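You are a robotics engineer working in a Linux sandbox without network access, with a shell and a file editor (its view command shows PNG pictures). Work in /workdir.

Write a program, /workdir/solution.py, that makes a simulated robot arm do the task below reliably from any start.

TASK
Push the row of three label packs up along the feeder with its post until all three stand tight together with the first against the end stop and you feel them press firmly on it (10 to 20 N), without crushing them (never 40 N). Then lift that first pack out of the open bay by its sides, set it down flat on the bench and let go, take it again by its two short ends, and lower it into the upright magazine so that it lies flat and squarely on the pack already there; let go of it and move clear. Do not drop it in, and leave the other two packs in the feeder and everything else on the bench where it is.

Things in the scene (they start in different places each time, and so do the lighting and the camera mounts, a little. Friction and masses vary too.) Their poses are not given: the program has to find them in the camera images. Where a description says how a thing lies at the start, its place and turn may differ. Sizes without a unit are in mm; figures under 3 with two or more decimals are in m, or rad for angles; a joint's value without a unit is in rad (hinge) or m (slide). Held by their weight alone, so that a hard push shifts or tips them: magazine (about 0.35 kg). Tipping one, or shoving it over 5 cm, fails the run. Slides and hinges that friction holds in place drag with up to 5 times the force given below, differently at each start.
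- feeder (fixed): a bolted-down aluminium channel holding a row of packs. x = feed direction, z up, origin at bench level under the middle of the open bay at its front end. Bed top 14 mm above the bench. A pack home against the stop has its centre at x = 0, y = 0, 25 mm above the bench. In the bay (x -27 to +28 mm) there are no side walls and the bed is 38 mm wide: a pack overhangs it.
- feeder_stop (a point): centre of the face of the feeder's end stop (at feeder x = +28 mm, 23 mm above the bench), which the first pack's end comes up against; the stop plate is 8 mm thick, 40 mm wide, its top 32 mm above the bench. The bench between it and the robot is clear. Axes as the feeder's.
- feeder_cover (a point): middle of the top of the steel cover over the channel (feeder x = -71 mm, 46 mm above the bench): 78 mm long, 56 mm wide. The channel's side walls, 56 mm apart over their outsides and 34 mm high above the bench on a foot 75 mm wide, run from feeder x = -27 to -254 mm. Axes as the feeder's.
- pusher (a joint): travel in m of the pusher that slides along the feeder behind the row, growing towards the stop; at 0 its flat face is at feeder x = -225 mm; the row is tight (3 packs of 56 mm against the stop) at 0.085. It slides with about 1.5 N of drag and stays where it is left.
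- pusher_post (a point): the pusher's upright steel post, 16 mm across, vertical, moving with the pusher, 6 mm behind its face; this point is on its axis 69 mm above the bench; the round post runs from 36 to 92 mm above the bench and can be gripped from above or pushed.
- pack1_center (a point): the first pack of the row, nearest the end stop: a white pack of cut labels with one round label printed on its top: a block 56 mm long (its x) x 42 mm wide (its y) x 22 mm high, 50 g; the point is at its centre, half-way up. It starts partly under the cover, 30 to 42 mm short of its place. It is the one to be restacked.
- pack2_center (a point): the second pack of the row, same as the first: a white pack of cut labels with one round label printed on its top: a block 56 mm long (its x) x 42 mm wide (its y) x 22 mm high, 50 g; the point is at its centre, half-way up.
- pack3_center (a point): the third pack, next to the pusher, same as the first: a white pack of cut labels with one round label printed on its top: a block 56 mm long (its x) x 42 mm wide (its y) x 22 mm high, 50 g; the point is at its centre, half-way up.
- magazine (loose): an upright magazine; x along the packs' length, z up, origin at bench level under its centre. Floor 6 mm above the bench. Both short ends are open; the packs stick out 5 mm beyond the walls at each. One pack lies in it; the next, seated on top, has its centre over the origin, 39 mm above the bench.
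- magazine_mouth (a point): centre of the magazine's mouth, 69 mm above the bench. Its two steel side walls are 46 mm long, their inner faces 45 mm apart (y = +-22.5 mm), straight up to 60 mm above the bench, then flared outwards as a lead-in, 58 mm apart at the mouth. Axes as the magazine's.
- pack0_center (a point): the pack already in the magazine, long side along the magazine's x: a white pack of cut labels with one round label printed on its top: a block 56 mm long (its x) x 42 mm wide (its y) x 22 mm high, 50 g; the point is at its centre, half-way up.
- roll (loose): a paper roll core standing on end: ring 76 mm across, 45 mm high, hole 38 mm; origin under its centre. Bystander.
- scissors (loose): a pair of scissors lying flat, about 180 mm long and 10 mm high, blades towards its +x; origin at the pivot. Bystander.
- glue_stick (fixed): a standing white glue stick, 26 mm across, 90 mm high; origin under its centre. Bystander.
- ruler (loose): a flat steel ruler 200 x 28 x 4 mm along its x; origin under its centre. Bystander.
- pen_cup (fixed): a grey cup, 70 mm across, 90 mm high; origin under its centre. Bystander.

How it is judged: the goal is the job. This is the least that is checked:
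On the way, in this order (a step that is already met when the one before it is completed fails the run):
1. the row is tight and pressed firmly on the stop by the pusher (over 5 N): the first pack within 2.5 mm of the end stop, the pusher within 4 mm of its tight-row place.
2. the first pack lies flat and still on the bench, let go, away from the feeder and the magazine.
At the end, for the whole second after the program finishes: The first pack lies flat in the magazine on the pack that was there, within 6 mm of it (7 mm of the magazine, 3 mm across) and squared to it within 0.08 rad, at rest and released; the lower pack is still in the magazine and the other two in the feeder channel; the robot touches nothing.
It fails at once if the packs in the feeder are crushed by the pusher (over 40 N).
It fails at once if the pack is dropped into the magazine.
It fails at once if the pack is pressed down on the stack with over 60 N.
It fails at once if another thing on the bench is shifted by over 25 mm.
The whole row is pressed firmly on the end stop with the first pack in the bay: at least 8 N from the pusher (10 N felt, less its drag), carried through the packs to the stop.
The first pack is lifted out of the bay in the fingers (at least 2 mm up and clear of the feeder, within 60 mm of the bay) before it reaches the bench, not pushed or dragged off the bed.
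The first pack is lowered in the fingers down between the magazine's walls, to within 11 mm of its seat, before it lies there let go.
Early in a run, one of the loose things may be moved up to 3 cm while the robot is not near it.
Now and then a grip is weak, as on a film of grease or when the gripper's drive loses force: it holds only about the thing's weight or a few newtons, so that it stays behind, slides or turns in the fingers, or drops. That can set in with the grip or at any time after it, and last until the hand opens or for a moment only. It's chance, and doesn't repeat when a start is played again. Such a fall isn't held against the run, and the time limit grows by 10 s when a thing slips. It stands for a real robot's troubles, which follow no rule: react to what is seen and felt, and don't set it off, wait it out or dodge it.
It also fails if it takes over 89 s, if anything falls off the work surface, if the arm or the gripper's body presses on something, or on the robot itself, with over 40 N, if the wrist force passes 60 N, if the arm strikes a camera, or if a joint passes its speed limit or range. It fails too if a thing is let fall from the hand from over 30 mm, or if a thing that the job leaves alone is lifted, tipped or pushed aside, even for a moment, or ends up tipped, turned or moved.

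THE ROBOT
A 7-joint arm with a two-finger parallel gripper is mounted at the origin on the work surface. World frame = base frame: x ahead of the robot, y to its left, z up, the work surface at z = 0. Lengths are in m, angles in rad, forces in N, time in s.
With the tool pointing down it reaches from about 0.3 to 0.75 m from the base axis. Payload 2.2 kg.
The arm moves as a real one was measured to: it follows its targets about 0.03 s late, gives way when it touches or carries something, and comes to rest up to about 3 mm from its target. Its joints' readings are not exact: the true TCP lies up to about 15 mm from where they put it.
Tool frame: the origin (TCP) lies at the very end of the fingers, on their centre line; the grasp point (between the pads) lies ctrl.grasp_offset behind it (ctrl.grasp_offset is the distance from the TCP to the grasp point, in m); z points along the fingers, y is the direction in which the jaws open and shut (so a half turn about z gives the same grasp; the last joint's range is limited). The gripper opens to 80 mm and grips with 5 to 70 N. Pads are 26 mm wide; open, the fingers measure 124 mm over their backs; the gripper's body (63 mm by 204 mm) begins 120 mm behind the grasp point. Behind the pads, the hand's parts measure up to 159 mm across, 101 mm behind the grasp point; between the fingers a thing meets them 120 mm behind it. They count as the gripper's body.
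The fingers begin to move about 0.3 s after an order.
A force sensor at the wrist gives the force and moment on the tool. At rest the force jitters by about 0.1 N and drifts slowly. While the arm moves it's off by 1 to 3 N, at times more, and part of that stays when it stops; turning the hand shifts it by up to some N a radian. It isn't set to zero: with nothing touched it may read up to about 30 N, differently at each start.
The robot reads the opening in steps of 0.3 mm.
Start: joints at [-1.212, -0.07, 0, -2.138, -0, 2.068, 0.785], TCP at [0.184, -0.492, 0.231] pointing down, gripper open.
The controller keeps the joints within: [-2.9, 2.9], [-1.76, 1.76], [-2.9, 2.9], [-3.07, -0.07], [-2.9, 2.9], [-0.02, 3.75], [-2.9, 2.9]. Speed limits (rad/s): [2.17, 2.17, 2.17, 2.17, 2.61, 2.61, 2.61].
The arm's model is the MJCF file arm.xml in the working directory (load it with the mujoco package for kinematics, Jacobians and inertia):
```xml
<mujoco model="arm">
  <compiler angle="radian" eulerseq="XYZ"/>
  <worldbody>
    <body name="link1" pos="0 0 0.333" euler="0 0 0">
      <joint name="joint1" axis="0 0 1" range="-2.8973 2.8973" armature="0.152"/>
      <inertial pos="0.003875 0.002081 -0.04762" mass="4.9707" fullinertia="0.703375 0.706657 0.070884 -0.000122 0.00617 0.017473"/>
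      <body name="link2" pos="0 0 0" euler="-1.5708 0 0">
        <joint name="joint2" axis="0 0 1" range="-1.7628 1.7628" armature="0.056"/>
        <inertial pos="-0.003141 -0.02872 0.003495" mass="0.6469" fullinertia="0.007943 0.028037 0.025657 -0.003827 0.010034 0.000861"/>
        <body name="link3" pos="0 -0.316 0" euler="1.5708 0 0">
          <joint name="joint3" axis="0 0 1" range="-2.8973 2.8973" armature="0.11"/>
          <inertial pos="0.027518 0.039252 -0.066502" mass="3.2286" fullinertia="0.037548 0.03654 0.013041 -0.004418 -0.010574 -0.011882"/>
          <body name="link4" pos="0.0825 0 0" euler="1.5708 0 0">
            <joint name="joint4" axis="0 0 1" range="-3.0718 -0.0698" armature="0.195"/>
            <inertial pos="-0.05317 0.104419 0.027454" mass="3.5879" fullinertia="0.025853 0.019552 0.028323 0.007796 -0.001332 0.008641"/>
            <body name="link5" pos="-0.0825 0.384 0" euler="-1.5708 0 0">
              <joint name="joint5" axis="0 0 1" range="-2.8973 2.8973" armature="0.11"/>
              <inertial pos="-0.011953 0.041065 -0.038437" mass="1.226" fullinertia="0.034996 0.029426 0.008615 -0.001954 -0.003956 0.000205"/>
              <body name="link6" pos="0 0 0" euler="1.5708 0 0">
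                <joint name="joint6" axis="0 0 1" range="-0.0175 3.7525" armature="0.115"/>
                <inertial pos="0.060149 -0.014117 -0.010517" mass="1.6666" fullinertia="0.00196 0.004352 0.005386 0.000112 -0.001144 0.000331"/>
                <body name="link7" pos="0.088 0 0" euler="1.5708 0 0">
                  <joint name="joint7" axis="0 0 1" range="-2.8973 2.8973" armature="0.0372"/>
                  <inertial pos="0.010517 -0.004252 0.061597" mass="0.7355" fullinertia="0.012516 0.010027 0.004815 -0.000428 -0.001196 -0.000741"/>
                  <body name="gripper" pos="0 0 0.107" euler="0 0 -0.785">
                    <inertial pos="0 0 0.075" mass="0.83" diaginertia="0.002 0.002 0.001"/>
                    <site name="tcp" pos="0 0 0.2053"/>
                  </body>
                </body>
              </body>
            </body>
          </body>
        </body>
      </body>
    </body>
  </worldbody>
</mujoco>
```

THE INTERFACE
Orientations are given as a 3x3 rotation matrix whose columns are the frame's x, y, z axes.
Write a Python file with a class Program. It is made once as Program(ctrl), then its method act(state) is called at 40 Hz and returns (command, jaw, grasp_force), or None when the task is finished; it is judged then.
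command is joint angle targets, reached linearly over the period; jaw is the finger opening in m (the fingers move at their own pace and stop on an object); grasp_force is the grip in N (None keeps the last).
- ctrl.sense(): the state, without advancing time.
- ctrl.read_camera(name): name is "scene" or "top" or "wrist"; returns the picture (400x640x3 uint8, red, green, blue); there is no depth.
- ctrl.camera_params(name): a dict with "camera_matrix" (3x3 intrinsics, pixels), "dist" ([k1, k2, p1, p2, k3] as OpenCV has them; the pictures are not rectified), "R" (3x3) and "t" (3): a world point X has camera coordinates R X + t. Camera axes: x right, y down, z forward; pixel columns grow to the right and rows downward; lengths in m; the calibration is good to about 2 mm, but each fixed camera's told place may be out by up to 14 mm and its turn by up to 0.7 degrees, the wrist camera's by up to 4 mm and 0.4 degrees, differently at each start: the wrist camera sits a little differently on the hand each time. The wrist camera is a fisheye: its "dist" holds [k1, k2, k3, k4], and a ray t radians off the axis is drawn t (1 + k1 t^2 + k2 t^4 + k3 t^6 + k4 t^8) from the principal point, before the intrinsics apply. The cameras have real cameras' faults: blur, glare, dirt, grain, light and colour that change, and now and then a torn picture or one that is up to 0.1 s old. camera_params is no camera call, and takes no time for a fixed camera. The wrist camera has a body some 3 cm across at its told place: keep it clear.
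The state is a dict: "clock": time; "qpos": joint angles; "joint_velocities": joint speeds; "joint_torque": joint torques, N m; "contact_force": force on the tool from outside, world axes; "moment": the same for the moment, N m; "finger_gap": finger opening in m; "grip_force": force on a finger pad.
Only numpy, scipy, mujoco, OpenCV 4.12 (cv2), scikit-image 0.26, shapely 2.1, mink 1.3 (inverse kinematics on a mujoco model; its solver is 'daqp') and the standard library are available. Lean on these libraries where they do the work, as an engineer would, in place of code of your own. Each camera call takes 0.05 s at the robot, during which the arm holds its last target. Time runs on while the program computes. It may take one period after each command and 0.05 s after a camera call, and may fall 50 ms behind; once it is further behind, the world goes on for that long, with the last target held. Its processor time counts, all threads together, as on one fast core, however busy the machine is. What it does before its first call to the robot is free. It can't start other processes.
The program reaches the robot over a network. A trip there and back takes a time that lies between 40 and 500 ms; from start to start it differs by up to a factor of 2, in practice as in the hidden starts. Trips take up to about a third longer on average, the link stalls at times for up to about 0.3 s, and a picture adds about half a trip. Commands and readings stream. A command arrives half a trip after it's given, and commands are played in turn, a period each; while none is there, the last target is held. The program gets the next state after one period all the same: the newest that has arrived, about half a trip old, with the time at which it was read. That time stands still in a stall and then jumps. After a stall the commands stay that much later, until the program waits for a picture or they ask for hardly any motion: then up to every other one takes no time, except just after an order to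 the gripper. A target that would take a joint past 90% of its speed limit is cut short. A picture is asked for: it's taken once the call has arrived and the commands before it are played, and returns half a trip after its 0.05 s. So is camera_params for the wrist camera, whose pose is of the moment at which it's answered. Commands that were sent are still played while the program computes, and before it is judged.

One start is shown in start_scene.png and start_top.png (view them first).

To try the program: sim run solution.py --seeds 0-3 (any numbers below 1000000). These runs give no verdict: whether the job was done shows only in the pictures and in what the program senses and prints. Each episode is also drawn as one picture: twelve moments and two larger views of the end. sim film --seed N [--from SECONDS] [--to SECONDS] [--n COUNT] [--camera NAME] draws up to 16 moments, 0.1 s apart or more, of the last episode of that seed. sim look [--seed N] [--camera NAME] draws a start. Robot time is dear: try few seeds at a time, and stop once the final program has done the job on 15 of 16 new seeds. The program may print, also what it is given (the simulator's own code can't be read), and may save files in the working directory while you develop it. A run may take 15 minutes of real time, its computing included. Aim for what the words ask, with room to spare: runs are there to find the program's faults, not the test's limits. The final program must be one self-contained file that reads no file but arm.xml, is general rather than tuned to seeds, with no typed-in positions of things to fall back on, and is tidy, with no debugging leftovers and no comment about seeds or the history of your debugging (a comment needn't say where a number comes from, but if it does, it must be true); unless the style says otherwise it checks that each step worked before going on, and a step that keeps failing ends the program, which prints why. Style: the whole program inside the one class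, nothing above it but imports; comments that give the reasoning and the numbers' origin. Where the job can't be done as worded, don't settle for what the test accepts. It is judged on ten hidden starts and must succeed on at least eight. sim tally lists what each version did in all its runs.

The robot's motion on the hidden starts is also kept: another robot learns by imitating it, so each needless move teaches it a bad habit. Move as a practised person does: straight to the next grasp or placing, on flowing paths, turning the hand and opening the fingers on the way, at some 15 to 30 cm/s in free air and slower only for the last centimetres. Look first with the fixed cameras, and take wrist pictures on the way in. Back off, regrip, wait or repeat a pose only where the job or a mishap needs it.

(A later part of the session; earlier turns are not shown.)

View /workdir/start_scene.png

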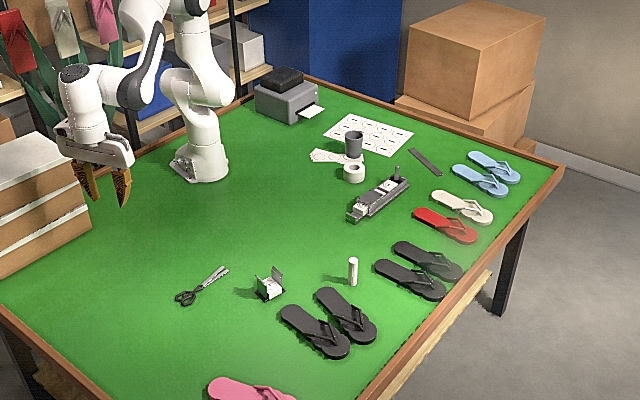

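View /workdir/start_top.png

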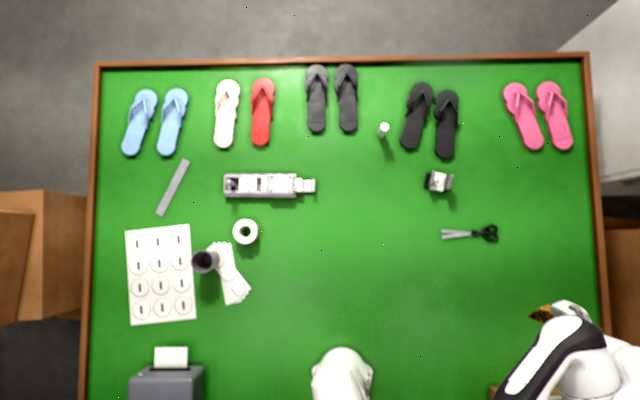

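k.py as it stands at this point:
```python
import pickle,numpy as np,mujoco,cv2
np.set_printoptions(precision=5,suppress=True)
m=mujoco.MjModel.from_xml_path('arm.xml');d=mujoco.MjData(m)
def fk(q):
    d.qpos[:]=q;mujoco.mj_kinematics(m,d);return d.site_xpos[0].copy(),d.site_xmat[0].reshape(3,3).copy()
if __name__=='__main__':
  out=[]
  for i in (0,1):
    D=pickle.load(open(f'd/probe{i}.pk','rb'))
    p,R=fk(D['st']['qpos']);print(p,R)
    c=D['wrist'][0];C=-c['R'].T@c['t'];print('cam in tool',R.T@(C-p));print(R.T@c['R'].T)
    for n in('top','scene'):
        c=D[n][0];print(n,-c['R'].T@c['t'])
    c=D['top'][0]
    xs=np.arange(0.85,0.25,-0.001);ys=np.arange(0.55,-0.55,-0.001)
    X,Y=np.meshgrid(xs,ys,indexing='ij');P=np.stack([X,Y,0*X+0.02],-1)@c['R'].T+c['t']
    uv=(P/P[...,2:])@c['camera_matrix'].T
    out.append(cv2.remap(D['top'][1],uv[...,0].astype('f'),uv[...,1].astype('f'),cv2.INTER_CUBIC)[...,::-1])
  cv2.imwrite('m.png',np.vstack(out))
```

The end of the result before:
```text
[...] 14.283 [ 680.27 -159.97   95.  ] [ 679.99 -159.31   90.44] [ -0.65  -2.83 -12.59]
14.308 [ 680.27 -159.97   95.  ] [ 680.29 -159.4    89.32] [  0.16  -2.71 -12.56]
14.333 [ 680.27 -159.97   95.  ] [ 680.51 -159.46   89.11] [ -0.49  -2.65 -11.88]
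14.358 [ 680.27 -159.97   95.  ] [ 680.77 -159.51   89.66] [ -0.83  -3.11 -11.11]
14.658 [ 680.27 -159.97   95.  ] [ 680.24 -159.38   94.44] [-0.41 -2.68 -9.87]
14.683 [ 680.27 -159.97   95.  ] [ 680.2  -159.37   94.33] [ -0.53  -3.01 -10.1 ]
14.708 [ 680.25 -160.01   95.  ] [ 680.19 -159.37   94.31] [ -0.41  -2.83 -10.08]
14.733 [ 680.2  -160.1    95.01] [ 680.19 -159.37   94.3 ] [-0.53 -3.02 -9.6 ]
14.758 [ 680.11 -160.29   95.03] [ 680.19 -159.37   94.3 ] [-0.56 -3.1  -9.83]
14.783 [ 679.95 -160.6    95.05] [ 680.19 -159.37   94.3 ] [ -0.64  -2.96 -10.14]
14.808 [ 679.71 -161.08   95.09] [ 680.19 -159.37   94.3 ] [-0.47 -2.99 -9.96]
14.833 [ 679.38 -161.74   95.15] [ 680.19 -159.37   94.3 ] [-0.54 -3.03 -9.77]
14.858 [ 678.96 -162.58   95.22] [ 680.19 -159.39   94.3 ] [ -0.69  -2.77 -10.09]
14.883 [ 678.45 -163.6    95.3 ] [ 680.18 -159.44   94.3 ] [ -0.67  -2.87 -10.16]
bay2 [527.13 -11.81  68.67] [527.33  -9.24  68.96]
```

```bash
cd /workdir; cat > id.py <<'E'
import pickle,numpy as np,mujoco
from k import *
from scipy.optimize import least_squares
from scipy.interpolate import CubicSpline
np.set_printoptions(precision=3,suppress=True,linewidth=200)
segs=[]
for n in(539,530,638):
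    P,L=pickle.load(open(f'd/ex_{n}.pk','rb'))
    t=np.array([l[0]['clock'] for l in L]);cuts=[p[3]['clock'] for p in P[2:13]]
    for a,b in zip(cuts[:-1],cuts[1:]):
        I=np.where((t>=a)&(t<b-.1))[0]
        if len(I)<20 or abs(np.diff(t[I])-.025).max()>.02: continue
        q=np.array([L[i][0]['qpos'] for i in I]);c=np.array([L[i][2] for i in I]);tt=t[I]-t[I[0]]
        Ms=[];Cs=[]
        for x,v in zip(q,np.gradient(q,tt,axis=0)):
            d.qpos[:]=x;d.qvel[:]=v;m.opt.gravity[:]=0;mujoco.mj_forward(m,d);M=np.zeros((7,7));
            for j in range(7): mujoco.mj_mulM(m,d,M[j],np.eye(7)[j])
            Ms.append(M)
        segs.append((tt,q,c,np.array(Ms)))
print(len(segs),np.diag(segs[3][3][0]))
def sim(x,k):
    tt,q,c,Ms=segs[k];K=np.exp(x[:7]);D=np.exp(x[7:14]);F=np.abs(x[14:21]);ff=x[21];tau=x[22+k]
    h=.005;T=np.arange(0,tt[-1]+h,h);cs=CubicSpline(np.arange(len(c))*.025,c);u=np.clip(T-tau,0,(len(c)-1)*.025);C=cs(u);V=cs(u,1)
    y=q[0].copy();v=np.zeros(7);o=[];b=K*(c[0]-q[0])
    for i in range(len(T)):
        o.append(y.copy());M=Ms[min(int(T[i]/.025),len(Ms)-1)]
        g=F/np.sqrt(v*v+.01**2)
        v=np.linalg.solve(M+h*np.diag(D+g),M@v+h*(K*(C[i]-y)+ff*D*V[i]));y=y+h*v
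    o=np.array(o);return np.stack([np.interp(tt,T,o[:,j]) for j in range(7)],1)-q
segs=segs[:14]
x0=np.r_[np.log([400,400,400,400,100,100,50]),np.log([40,40,40,40,10,10,5]),[.4]*7,1,[.13]*len(segs)]
from scipy.sparse import lil_matrix
r=least_squares(lambda x:np.r_[np.concatenate([sim(x,k).ravel() for k in range(len(segs))])*1000,(x-x0)*.3],x0,max_nfev=20,x_scale=np.r_[[1]*22,[.02]*len(segs)])
x=r.x;print(np.exp(x[:7]),np.exp(x[7:14]),x[14:21],x[21],x[22:],r.fun.std())
E
time python id.py
```

```text
29 [1.735 2.091 1.466 1.279 0.14  0.184 0.043]
[1015.648  629.696 1384.383  767.728 1190.768 2799.401 5052.011] [ 16.374   9.233  16.739   5.931 410.902   1.041 108.853] [ 1.276  1.889 -0.409  1.302  5.104  6.562 14.713] 2.3232549954614052 [0.171 0.171 0.176 0.166 0.163 0.175 0.164 0.165 0.143 0.164 0.171 0.179 0.174 0.171] 3.0810215599609676

real	1m17.238s
user	1m22.157s
sys	0m0.344s
```

```bash
cd /workdir; cat > id2.py <<'E'
exec(open('id.py').read().split('def sim')[0])
from scipy import signal
for j in range(7):
    S=[s for s in segs if np.ptp(s[2][:,j])>.03]
    if not S: continue
    def res(x):
        o=[]
        for k,(tt,q,c,_) in enumerate(S):
            T=np.arange(0,tt[-1]+.01,.005);u=np.interp(T-x[3+k],np.arange(len(c))*.025,c[:,j]-c[0,j])
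            b,a=signal.bilinear([x[2]*x[0]**2,x[0]**2],[1,2*x[1]*x[0],x[0]**2],200)
            o.append(np.interp(tt,T,signal.lfilter(b,a,u))+c[0,j]-q[:,j])
        return np.concatenate(o)*1000
    r=least_squares(res,np.r_[12,.5,.05,[.12]*len(S)],loss='soft_l1');print(j,r.x[:3],r.x[3:],r.fun.std())
for tt,q,c,_ in [segs[5]]:
    for i in range(len(tt)):print(round(tt[i],3),(c[i]-c[0])*1000,(q[i]-c[0])*1000)
E
time python id2.py
```

```text
29 [1.735 2.091 1.466 1.279 0.14  0.184 0.043]
0 [18.496  0.244 -0.001] [0.124 0.126 0.124 0.12  0.121 0.186 0.119 0.127 0.124 0.133 0.117 0.129 0.122 0.184 0.119 0.137 0.132 0.125 0.115 0.122 0.131 0.125 0.178 0.118 0.134] 1.2182680940592272
1 [17.672  0.262 -0.01 ] [0.131 0.114 0.122 0.095 0.132 0.116 0.205 0.131 0.123 0.122 0.117 0.124 0.127 0.117 0.12  0.139 0.114 0.124 0.128 0.115 0.126 0.125 0.122 0.112 0.234] 1.63973344401189
3 [18.092  0.375  0.012] [0.136 0.133 0.131 0.123 0.142 0.142 0.132 0.195 0.136 0.142 0.13  0.136 0.144 0.133 0.133 0.152 0.131] 1.6044042139544337
5 [19.652  0.902  0.12 ] [0.22  0.206 0.201 0.179 0.185 0.214 0.224 0.181 0.22  0.2   0.207 0.184 0.216 0.247 0.19  0.228 0.23  0.199 0.281 0.183 0.222 0.217 0.18 ] 2.4410263641157908
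6 [15.088  8.142  1.075] [0.17  0.154 0.135 0.166 0.165 0.134 0.132 0.134 0.17  0.186 0.158 0.173 0.165 0.134 0.132 0.142 0.178 0.173 0.158 0.135 0.176 0.167 0.133 0.131 0.136] 2.916884786574536
0.0 [0. 0. 0. 0. 0. 0. 0.] [-1.116  0.634  0.506 -0.789 -3.627  2.736  3.331]
0.025 [-0.056 -0.013 -0.    -0.036  0.     0.023 -0.056] [-1.117  0.633  0.507 -0.791 -3.624  2.736  3.327]
0.05 [-0.327 -0.079 -0.    -0.212  0.     0.133 -0.327] [-1.117  0.634  0.507 -0.792 -3.622  2.732  3.332]
0.075 [-1.052 -0.253 -0.    -0.682  0.     0.429 -1.052] [-1.121  0.636  0.507 -0.794 -3.623  2.736  3.329]
0.1 [-2.513 -0.6   -0.    -1.623  0.     1.023 -2.514] [-1.119  0.631  0.505 -0.791 -3.626  2.736  3.331]
0.125 [-4.995 -1.182 -0.    -3.21   0.     2.028 -4.995] [-1.117  0.63   0.509 -0.793 -3.625  2.735  3.331]
0.15 [-8.74  -2.042 -0.001 -5.576  0.     3.534 -8.741] [-1.117  0.631  0.509 -0.79  -3.629  2.736  3.331]
0.175 [-13.92   -3.191  -0.001  -8.789   0.      5.598 -13.921] [-1.121  0.634  0.509 -0.785 -3.625  2.734  3.332]
0.2 [-20.602  -4.608  -0.001 -12.836   0.      8.227 -20.603] [-1.152  0.636  0.506 -0.81  -3.626  2.733  3.333]
0.225 [-28.747  -6.237  -0.001 -17.62    0.     11.383 -28.749] [-1.302  0.63   0.489 -0.897 -3.625  2.733  3.323]
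0.25 [-38.154  -7.985  -0.002 -22.946   0.     14.961 -38.156] [-1.826  0.632  0.444 -1.172 -3.622  2.734  2.954]
0.275 [-48.432  -9.733  -0.002 -28.524   0.     18.791 -48.434] [-3.037  0.631  0.353 -1.749 -3.621  2.736  1.665]
0.3 [-59.055 -11.366  -0.002 -34.03    0.     22.664 -59.056] [-5.295  0.622  0.183 -2.767 -3.626  2.743 -0.852]
0.325 [-69.441 -12.794  -0.002 -39.163   0.     26.37  -69.443] [-8.956  0.523 -0.095 -4.423 -3.625  3.014 -4.821]
0.35 [-79.043 -13.967  -0.002 -43.693   0.     29.725 -79.045] [-14.304   0.192  -0.517  -6.969  -3.622   4.043 -10.449]
0.375 [-87.432 -14.879  -0.002 -47.482  -0.     32.603 -87.433] [-21.514  -0.485  -1.097 -10.557  -3.625   6.112 -17.924]
0.4 [-94.366 -15.554  -0.001 -50.498  -0.     34.944 -94.367] [-30.642  -1.531  -1.805 -15.162  -3.627   9.232 -27.269]
0.425 [-99.773 -16.03   -0.001 -52.777  -0.     36.747 -99.774] [-41.51   -2.916  -2.576 -20.622  -3.625  13.232 -38.291]
0.45 [-103.702  -16.35    -0.001  -54.394   -0.      38.044 -103.702] [-53.754  -4.544  -3.323 -26.637  -3.626  17.806 -50.576]
0.475 [-106.313  -16.549   -0.     -55.45    -0.      38.9   -106.313] [-66.773  -6.268  -3.949 -32.839  -3.627  22.623 -63.486]
0.5 [-107.854  -16.663   -0.     -56.066   -0.      39.403 -107.853] [-79.814  -7.946  -4.357 -38.818  -3.629  27.346 -76.278]
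0.525 [-108.619  -16.717   -0.     -56.37    -0.001   39.653 -108.618] [-92.043  -9.477  -4.487 -44.224  -3.627  31.694 -88.149]
0.55 [-108.906  -16.738   -0.     -56.484   -0.001   39.746 -108.905] [-102.516  -10.755   -4.496  -48.768   -3.624   35.451  -98.391]
0.575 [-108.965  -16.742   -0.     -56.507   -0.001   39.765 -108.964] [-110.514  -11.756   -4.497  -52.286   -3.623   38.453 -106.428]
0.6 [-108.965  -16.742   -0.     -56.507   -0.001   39.765 -108.964] [-115.688  -12.47    -4.495  -54.725   -3.627   40.627 -111.951]
0.625 [-108.965  -16.742   -0.     -56.507   -0.001   39.765 -108.964] [-118.016  -12.916   -4.481  -56.127   -3.626   41.97  -114.892]
0.65 [-108.965  -16.742   -0.     -56.507   -0.001   39.765 -108.964] [-118.072  -13.148   -4.193  -56.627   -3.624   42.543 -115.516]
0.675 [-108.965  -16.742   -0.     -56.507   -0.001   39.765 -108.964] [-117.1    -13.268   -2.949  -56.582   -3.627   42.593 -115.459]
0.7 [-108.965  -16.742   -0.     -56.507   -0.001   39.765 -108.964] [-115.313  -13.451   -1.358  -56.479   -3.607   42.593 -114.422]
0.725 [-108.965  -16.742   -0.     -56.507   -0.001   39.765 -108.964] [-112.961  -13.678    0.061  -56.42    -3.54    42.591 -111.91 ]

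real	3m56.784s
user	6m14.478s
sys	0m0.708s
```

```bash
cd /workdir; cat > vis.py <<'E'
from types import SimpleNamespace

import cv2
import mink
import mujoco
import numpy as np
from scipy.optimize import least_squares
from scipy.spatial.transform import Rotation


class Program:
    # ------------------------------------------------------------------ geometry

    @staticmethod
    def frame(x, y, z, yaw=0.0):
        """4x4 pose of something standing level."""
        c, s = np.cos(yaw), np.sin(yaw)
        return np.array([[c, -s, 0, x], [s, c, 0, y], [0, 0, 1, z], [0, 0, 0, 1.0]])

    @staticmethod
    def carry(T, points):
        return np.asarray(points) @ T[:3, :3].T + T[:3, 3]

    @staticmethod
    def heading(T):
        return np.arctan2(T[1, 0], T[0, 0])

    # ------------------------------------------------------------------ shape models

    EDGE, BRIGHT, LINE = range(3)

    @staticmethod
    def trace(corners, kind, step=3.0):
        """Rows of (point, direction, kind) along a polyline given in mm."""
        rows = []
        for a, b in zip(np.array(corners[:-1], float), np.array(corners[1:], float)):
            length = np.linalg.norm(b - a)
            n = max(1, round(length / step))
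            rows += [[*(a + (b - a) * (i + 0.5) / n) / 1000, *(b - a) / length, kind] for i in range(n)]
        return rows

    @staticmethod
    def rectangle(x0, x1, y, z):
        return [(x0, -y, z), (x1, -y, z), (x1, y, z), (x0, y, z), (x0, -y, z)]

    @staticmethod
    def shape(rows, boxes, level):
        rows = np.array(rows)
        return SimpleNamespace(points=rows[:, :3], along=rows[:, 3:6], kind=rows[:, 6], level=level / 1000,
                               boxes=np.array(boxes, float).reshape(-1, 2, 3) / 1000)

    def build_shapes(self):
        trace, rectangle = self.trace, self.rectangle

        def pack(z):
            ring = [(19 * np.cos(a), 19 * np.sin(a), z) for a in np.linspace(0, 2 * np.pi, 41)]
            return (trace(rectangle(-28, 28, 21, z), self.BRIGHT) + trace(ring, self.LINE)
                    + trace([(-4.5, 0, z), (4.5, 0, z)], self.LINE, 1.0))

        self.pack_shape = self.shape(pack(11), [(-28, -21, -11), (28, 21, 11)], 11)

        rows = trace(rectangle(-110, -32, 28, 46), self.EDGE) + trace(rectangle(28, 36, 20, 32), self.EDGE)
        rows += trace([(-112, 28, 34), (-254, 28, 34), (-254, -28, 34), (-112, -28, 34)], self.EDGE, 5)
        rows += trace(rectangle(-254, -27, 37.5, 4), self.EDGE, 5)
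        self.feeder_shape = self.shape(rows, [(-254, -28, 0), (-27, 28, 34), (-110, -28, 0), (-32, 28, 46),
                                              (28, -20, 0), (36, 20, 32), (-28, -21, 0), (0, 21, 36)], 40)
        rows = pack(28)
        boxes = []
        for s in (-1, 1):
            rows += trace([(-23, 24 * s, 60), (-23, 31 * s, 69), (23, 31 * s, 69), (23, 24 * s, 60)], self.EDGE)
            boxes += [(-23, 22.5 * s, 0), (23, 25 * s, 61), (-23, 26 * s, 63), (23, 30 * s, 67)]
        self.magazine_shape = self.shape(rows, boxes, 28)

    # ------------------------------------------------------------------ cameras

    @staticmethod
    def project(view, points):
        local = np.ascontiguousarray(Program.carry(np.linalg.inv(view.pose), points)).reshape(-1, 1, 3)
        model = cv2.fisheye if len(view.dist) == 4 else cv2
        pixels = model.projectPoints(local, np.zeros(3), np.zeros(3), view.K, view.dist)[0]
        return pixels.reshape(*np.shape(points)[:-1], 2)

    @staticmethod
    def sample(image, pixels):
        return cv2.remap(image, pixels.astype(np.float32), None, cv2.INTER_LINEAR, borderMode=cv2.BORDER_REPLICATE)

    def flatten(self, view, image, T, size, pitch):
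        """The picture redrawn on the xy plane of T: size cells of pitch, columns along x, origin in the middle."""
        nx, ny = size[0] // 4, size[1] // 4
        x, y = np.meshgrid((np.arange(-1, nx + 1) - (nx - 1) / 2) * 4 * pitch, (np.arange(-1, ny + 1) - (ny - 1) / 2) * 4 * pitch)
        pixels = self.project(view, self.carry(T, np.dstack([x, y, 0 * x])))
        return self.sample(image, cv2.resize(pixels, None, fx=4, fy=4)[4:-4, 4:-4])

    @staticmethod
    def tone(picture):
        """Two log channels: red + blue, in which white and steel stand out from the bench and its shadows, and green."""
        rgb = picture.astype(np.float32)
        tone = np.log(np.dstack([(rgb[..., 0] + rgb[..., 2]) / 2, rgb[..., 1]]) + 30)
        return cv2.GaussianBlur(tone, (0, 0), 0.6)

    def visible(self, view, shape, T):
        """Which of the shape's points are in the picture and behind neither its own body nor the hand."""
        points = self.carry(T, shape.points)
        pixels = self.project(view, points)
        seen = np.all((pixels > 6) & (pixels < (633, 393)), axis=1)
        for where, boxes in [(T, shape.boxes)] + view.blockers:
            back = np.linalg.inv(where)
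            start = self.carry(back, points)[:, None, None]
            ray = self.carry(back, view.pose[:3, 3]) - start
            t = (boxes - start) / (ray + 1e-12)
            enter, leave = t.min(axis=2).max(axis=2), t.max(axis=2).min(axis=2)
            seen &= ~np.any(leave > np.maximum(enter, 0) + 0.002, axis=1)
        return seen

    def search(self, view, shape, guess, reach, turns, lifts=(0.0,), keep=3):
        """Best poses near a guess: the shape's edges correlated with the picture's, on a level plane."""
        pitch = 0.0015
        plane = guess @ self.frame(0, 0, shape.level)
        eye = self.carry(np.linalg.inv(plane), view.pose[:3, 3])
        drawings = []
        for turn in turns:
            for lift in lifts:
                move = self.frame(0, 0, lift, turn)
                seen = self.visible(view, shape, guess @ move)
                ends = np.stack([shape.points, shape.points + 0.001 * shape.along])[:, seen]
                ends = self.carry(move, ends) - (0, 0, shape.level)
                flat = eye[:2] + (ends[..., :2] - eye[:2]) * eye[2] / (eye[2] - ends[..., 2:])
                if seen.sum() > 20:
                    drawings.append((move, flat[0] / pitch, np.arctan2(*(flat[0] - flat[1]).T * [[1], [-1]]), shape.kind[seen]))
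        if not drawings:
            return []
        margin = int(reach / pitch)
        half = (np.max([abs(d[1]).max(axis=0) for d in drawings], axis=0).astype(int) + margin + 6) // 2 * 2
        flat = cv2.GaussianBlur(self.flatten(view, view.tone, plane, 2 * half, pitch), (0, 0), 0.5)
        gx, gy = (cv2.Sobel(flat, -1, *d) / 8 for d in ((1, 0), (0, 1)))
        grey = flat[..., 0]
        gxx, gyy, gxy = (cv2.Sobel(grey, -1, *d) / 4 for d in ((2, 0), (0, 2), (1, 1)))
        # Directions as doubled angles, strengths saturated: a faint edge counts nearly as much as a glaring one.
        edge = np.dstack([(gx * gx - gy * gy).sum(2), 2 * (gx * gy).sum(2)]) / ((gx * gx + gy * gy).sum(2)[..., None] + 0.05 ** 2)
        rise = np.dstack([gx[..., 0], gy[..., 0]]) / (np.hypot(gx[..., :1], gy[..., :1]) + 0.08)
        line = np.dstack([gxx - gyy, 2 * gxy]) / (np.hypot(gxx - gyy, 2 * gxy) + 0.03)[..., None] * (gxx + gyy > 0)[..., None]
        maps = cv2.GaussianBlur(np.dstack([edge, rise, line]).astype(np.float32), (0, 0), 0.7)
        windows = np.lib.stride_tricks.sliding_window_view(np.ascontiguousarray(maps.transpose(2, 0, 1)), (2 * margin + 1,) * 2, axis=(1, 2))
        found = []
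        for move, cells, normal, kind in drawings:
            col, row = (np.rint(cells + half - 0.5).astype(int) - margin).T
            angle = np.where(kind == self.BRIGHT, normal, 2 * normal).astype(np.float32)
            k = 2 * kind.astype(int)
            score = (np.tensordot(np.cos(angle), windows[k, row, col], 1) + np.tensordot(np.sin(angle), windows[k + 1, row, col], 1)) / len(k)
            _, best, _, (i, j) = cv2.minMaxLoc(score)
            found.append((best, guess @ self.frame((i - margin) * pitch, (j - margin) * pitch, 0) @ move))
        found.sort(key=lambda f: -f[0])
        self.dbg = [round(f[0], 2) for f in found[:keep]]
        return [T for _, T in found[:keep]]

    def refine(self, view, shape, T, spread, ranges=(3.0, 2.0, 1.5)):
        """Pull the shape onto the picture's edges. spread: how far it may be expected to shift and turn (its own axes)."""
        start, spread, x = T, np.array(spread), np.zeros(6)

        def posed(x):
            step = np.eye(4)
            step[:3, :3], step[:3, 3] = Rotation.from_rotvec(x[3:] * spread[3:]).as_matrix(), x[:3] * spread[:3]
            return start @ step

        seen = self.visible(view, shape, T)
        if seen.sum() < 20:
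            return T, 0.0
        points, along, kind = shape.points[seen], shape.along[seen], shape.kind[seen, None]
        for reach in ranges:
            T = posed(x)
            pixels, ahead = self.project(view, self.carry(T, np.stack([points, points + 0.001 * along])))
            tangent = (ahead - pixels) / np.linalg.norm(ahead - pixels, axis=1, keepdims=True)
            normal = tangent[:, ::-1] * (1, -1)
            offsets = np.arange(-reach - 1.5, reach + 1.6, 0.25)
            across = pixels[:, None] + offsets[:, None] * normal[:, None]
            profile = sum(self.sample(view.tone, across + k * tangent[:, None]) for k in (-1, 0, 1)) / 3
            slope = profile[:, 9:-3] - profile[:, 3:-9]
            dip = np.minimum(profile[:, 12:, 0], profile[:, :-12, 0]) - profile[:, 6:-6, 0]
            response = np.select([kind == self.EDGE, kind == self.BRIGHT], [np.linalg.norm(slope, axis=2), slope[..., 0]], 4 * dip)
            offsets = offsets[6:-6]
            peak = (response[:, 1:-1] > response[:, :-2]) & (response[:, 1:-1] >= response[:, 2:])
            strength = np.where(peak, np.maximum(response[:, 1:-1], 0), 0)
            pick = np.argmax(np.sqrt(strength) / (1 + (offsets[1:-1] / reach) ** 2), axis=1)
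            strength = strength[np.arange(len(pick)), pick]
            weight = strength ** 2 / (strength ** 2 + 0.06 ** 2)
            miss = offsets[1:-1][pick]
            slopes = np.stack([((self.project(view, self.carry(posed(x + d), points)) - pixels) * normal).sum(1) / 0.01
                               for d in 0.01 * np.eye(6)], axis=1)
            trust = weight
            for _ in range(5):
                A = slopes.T * trust
                step = np.linalg.solve(A @ slopes + 2 * np.eye(6), A @ miss - 2 * x)
                left = miss - slopes @ step
                trust = weight / (1 + (left / (0.4 * reach)) ** 2)
            x = x + step
        self.last = (pixels + normal * (miss - left)[:, None], weight * (abs(left) < 0.8), kind[:, 0], left)
        return posed(x), float(np.mean(weight * (abs(left) < 0.8)))
E
cat > t1.py <<'E'
import pickle,time,numpy as np,cv2,sys
from types import SimpleNamespace as NS
from k import fk
import vis
np.set_printoptions(precision=1,suppress=True,linewidth=200)
p=vis.Program.__new__(vis.Program);p.build_shapes()
def mk(pic):
    x,R=fk(pic[3]['qpos']);T=np.eye(4);T[:3,:3]=R;T[:3,3]=x
    return NS(pose=T@HE,tool=T,K=pic[4]['camera_matrix'],dist=np.array(pic[4]['dist']),tone=p.tone(pic[1]),blockers=[],im=pic[1])
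def draw(v,k=3,w=150,h=110):
    px,ok,kind,left=p.last;c=((px.min(0)+px.max(0))/2).astype(int);c=np.clip(c,(w,h),(640-w,400-h))
    im=cv2.resize((255*(v.im[c[1]-h:c[1]+h,c[0]-w:c[0]+w,::-1]/255.)**.7).astype('u1'),None,fx=k,fy=k,interpolation=cv2.INTER_CUBIC)
    for a,o in zip(px,ok): cv2.circle(im,tuple(np.rint((a-c+(w,h)+.5)*k-.5).astype(int)),1,(255,255,0) if o>.5 else (0,0,255),-1)
    return im
G={638:([0.63838921,0.1092526],-1.342,[0.4429,-0.1675]),539:([0.5395,0.0494],-1.779,[0.6803,-0.22]),530:([0.5301,-0.0075],-1.532,[0.6094,-0.2868])}
RES={}
o=[];o2=[]
for n,(F,fy,M) in G.items():
    P,L=pickle.load(open(f'd/ex_{n}.pk','rb'))
    c=P[2][4];C=np.eye(4);C[:3,:3]=c['R'];C[:3,3]=c['t'];x,R=fk(P[2][3]['qpos']);T=np.eye(4);T[:3,:3]=R;T[:3,3]=x;HE=np.linalg.inv(C@T)
    for pic in P:
        if pic[0] in('post','post2','f3','bay','bay2','up'): sh,g,turns,lifts,re=p.feeder_shape,p.frame(*F,0,fy),[-.035,0,.035],[-.008,.008],.04
        elif pic[0] in('mag0','mag','mag2','j0'): sh,g,turns,lifts,re=p.magazine_shape,p.frame(*M,0,0),np.arange(-1.57,1.5,.13),[0],.05
        else: continue
        v=mk(pic);t=time.process_time();Ts=p.search(v,sh,g,re,turns,lifts);t1=time.process_time()
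        r=[p.refine(v,sh,T,[.01,.01,.01,.005,.005,.1]) for T in Ts];T=max(r,key=lambda a:a[1])[0];T,q=p.refine(v,sh,T,[.01,.01,.01,.005,.005,.1])
        print(n,pic[0],T[:3,3]*1000,round(np.degrees(p.heading(T)),2),round(q,2),p.dbg,[round(a[1],2) for a in r],round(t1-t,3),round(time.process_time()-t1,3))
        RES[n,pic[0]]=(v,T)
        if pic[0] in('post','bay'):o.append(draw(v))
        if pic[0][0] in 'mj':o2.append(draw(v,6,40,40))
cv2.imwrite('m.png',np.vstack([np.hstack(o[i:i+2]) for i in(0,2,4)]));cv2.imwrite('m2.png',np.vstack([np.hstack(o2[i:i+4]) for i in(0,4,8)]))
E
OMP_NUM_THREADS=1 python t1.py
```

View /workdir/m.png

View /workdir/m2.png

```text
638 post [649.4 101.6  -8.1] -76.5 0.55 [0.52, 0.49, 0.46] [0.56, 0.54, 0.5] 0.027 0.034
638 post2 [645.5 100.5  -5.2] -76.51 0.56 [0.52, 0.52, 0.51] [0.55, 0.52, 0.53] 0.024 0.036
638 f3 [652.2 101.2   4.5] -76.63 0.78 [0.69, 0.68, 0.66] [0.59, 0.79, 0.56] 0.024 0.035
638 bay [652.2  96.7   0.4] -76.62 0.79 [0.71, 0.71, 0.71] [0.56, 0.72, 0.72] 0.02 0.033
638 bay2 [653.3  97.    2.3] -76.59 0.86 [0.66, 0.65, 0.64] [0.87, 0.56, 0.87] 0.015 0.029
638 up [652.2 104.7   2.3] -76.22 0.78 [0.66, 0.62, 0.62] [0.72, 0.76, 0.56] 0.022 0.032
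638 mag0 [ 464.8 -174.7   -4.5] -97.67 0.27 [0.19, 0.18, 0.18] [0.22, 0.1, 0.27] 0.036 0.034
638 mag [ 463.4 -174.3   -5.1] -61.54 0.32 [0.2, 0.19, 0.18] [0.13, 0.12, 0.31] 0.055 0.039
638 mag2 [ 457.9 -176.2   -3.5] -80.33 0.4 [0.29, 0.28, 0.26] [0.4, 0.39, 0.33] 0.035 0.023
638 j0 [ 457.6 -176.2   -4.5] -76.67 0.31 [0.2, 0.19, 0.19] [0.14, 0.31, 0.27] 0.035 0.024
539 post [522.9  53.   -4.7] -101.2 0.69 [0.68, 0.63, 0.59] [0.72, 0.71, 0.71] 0.044 0.032
539 post2 [527.3  52.2   7. ] -101.05 0.58 [0.68, 0.67, 0.67] [0.53, 0.54, 0.58] 0.037 0.032
539 f3 [532.6  46.6  11.1] -101.09 0.61 [0.54, 0.53, 0.5] [0.59, 0.48, 0.44] 0.031 0.034
539 bay [531.8  43.   10.6] -101.19 0.7 [0.63, 0.59, 0.55] [0.63, 0.44, 0.66] 0.022 0.033
539 bay2 [536.3  43.7  -4.8] -101.71 0.5 [0.54, 0.51, 0.47] [0.43, 0.43, 0.5] 0.018 0.028
539 up [527.9  52.   -0.3] -101.44 0.75 [0.66, 0.65, 0.55] [0.76, 0.75, 0.57] 0.035 0.031
539 mag0 [ 673.5 -199.9   -7.8] 81.03 0.33 [0.24, 0.22, 0.22] [0.07, 0.22, 0.29] 0.038 0.027
539 mag [ 672.7 -199.6   -5.1] -85.45 0.33 [0.27, 0.27, 0.26] [0.33, 0.2, 0.22] 0.036 0.024
539 mag2 [ 676.3 -206.6   12.9] 82.45 0.37 [0.32, 0.25, 0.24] [0.37, 0.32, 0.13] 0.041 0.023
539 j0 [ 676.2 -206.6   12.7] 82.7 0.41 [0.31, 0.26, 0.26] [0.4, 0.35, 0.15] 0.035 0.026
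530 post [530.6  11.3  -0.1] -86.89 0.71 [0.66, 0.61, 0.61] [0.71, 0.72, 0.73] 0.034 0.031
530 post2 [532.4  10.7   2.6] -87.21 0.68 [0.65, 0.63, 0.6] [0.55, 0.73, 0.55] 0.038 0.034
530 f3 [533.2  13.9  14.2] -87.13 0.66 [0.64, 0.62, 0.62] [0.62, 0.62, 0.55] 0.022 0.035
530 bay [532.4   7.   12.6] -87.48 0.72 [0.78, 0.7, 0.69] [0.7, 0.48, 0.65] 0.019 0.03
530 bay2 [533.5   5.5  10.1] -87.63 0.7 [0.71, 0.69, 0.63] [0.7, 0.65, 0.71] 0.018 0.029
530 up [533.5   8.    4.3] -87.39 0.89 [0.75, 0.7, 0.67] [0.87, 0.86, 0.84] 0.029 0.033
530 mag0 [ 614.3 -263.     9.6] 66.79 0.44 [0.28, 0.27, 0.26] [0.27, 0.38, 0.23] 0.034 0.025
530 mag [ 614.  -261.6    1.4] 64.06 0.31 [0.3, 0.29, 0.29] [0.32, 0.27, 0.3] 0.037 0.026
530 mag2 [ 615.2 -264.1    4. ] 67.43 0.32 [0.37, 0.36, 0.3] [0.33, 0.29, 0.18] 0.037 0.026
530 j0 [ 615.1 -264.1    3.9] 67.11 0.33 [0.37, 0.36, 0.29] [0.33, 0.29, 0.19] 0.037 0.024
```

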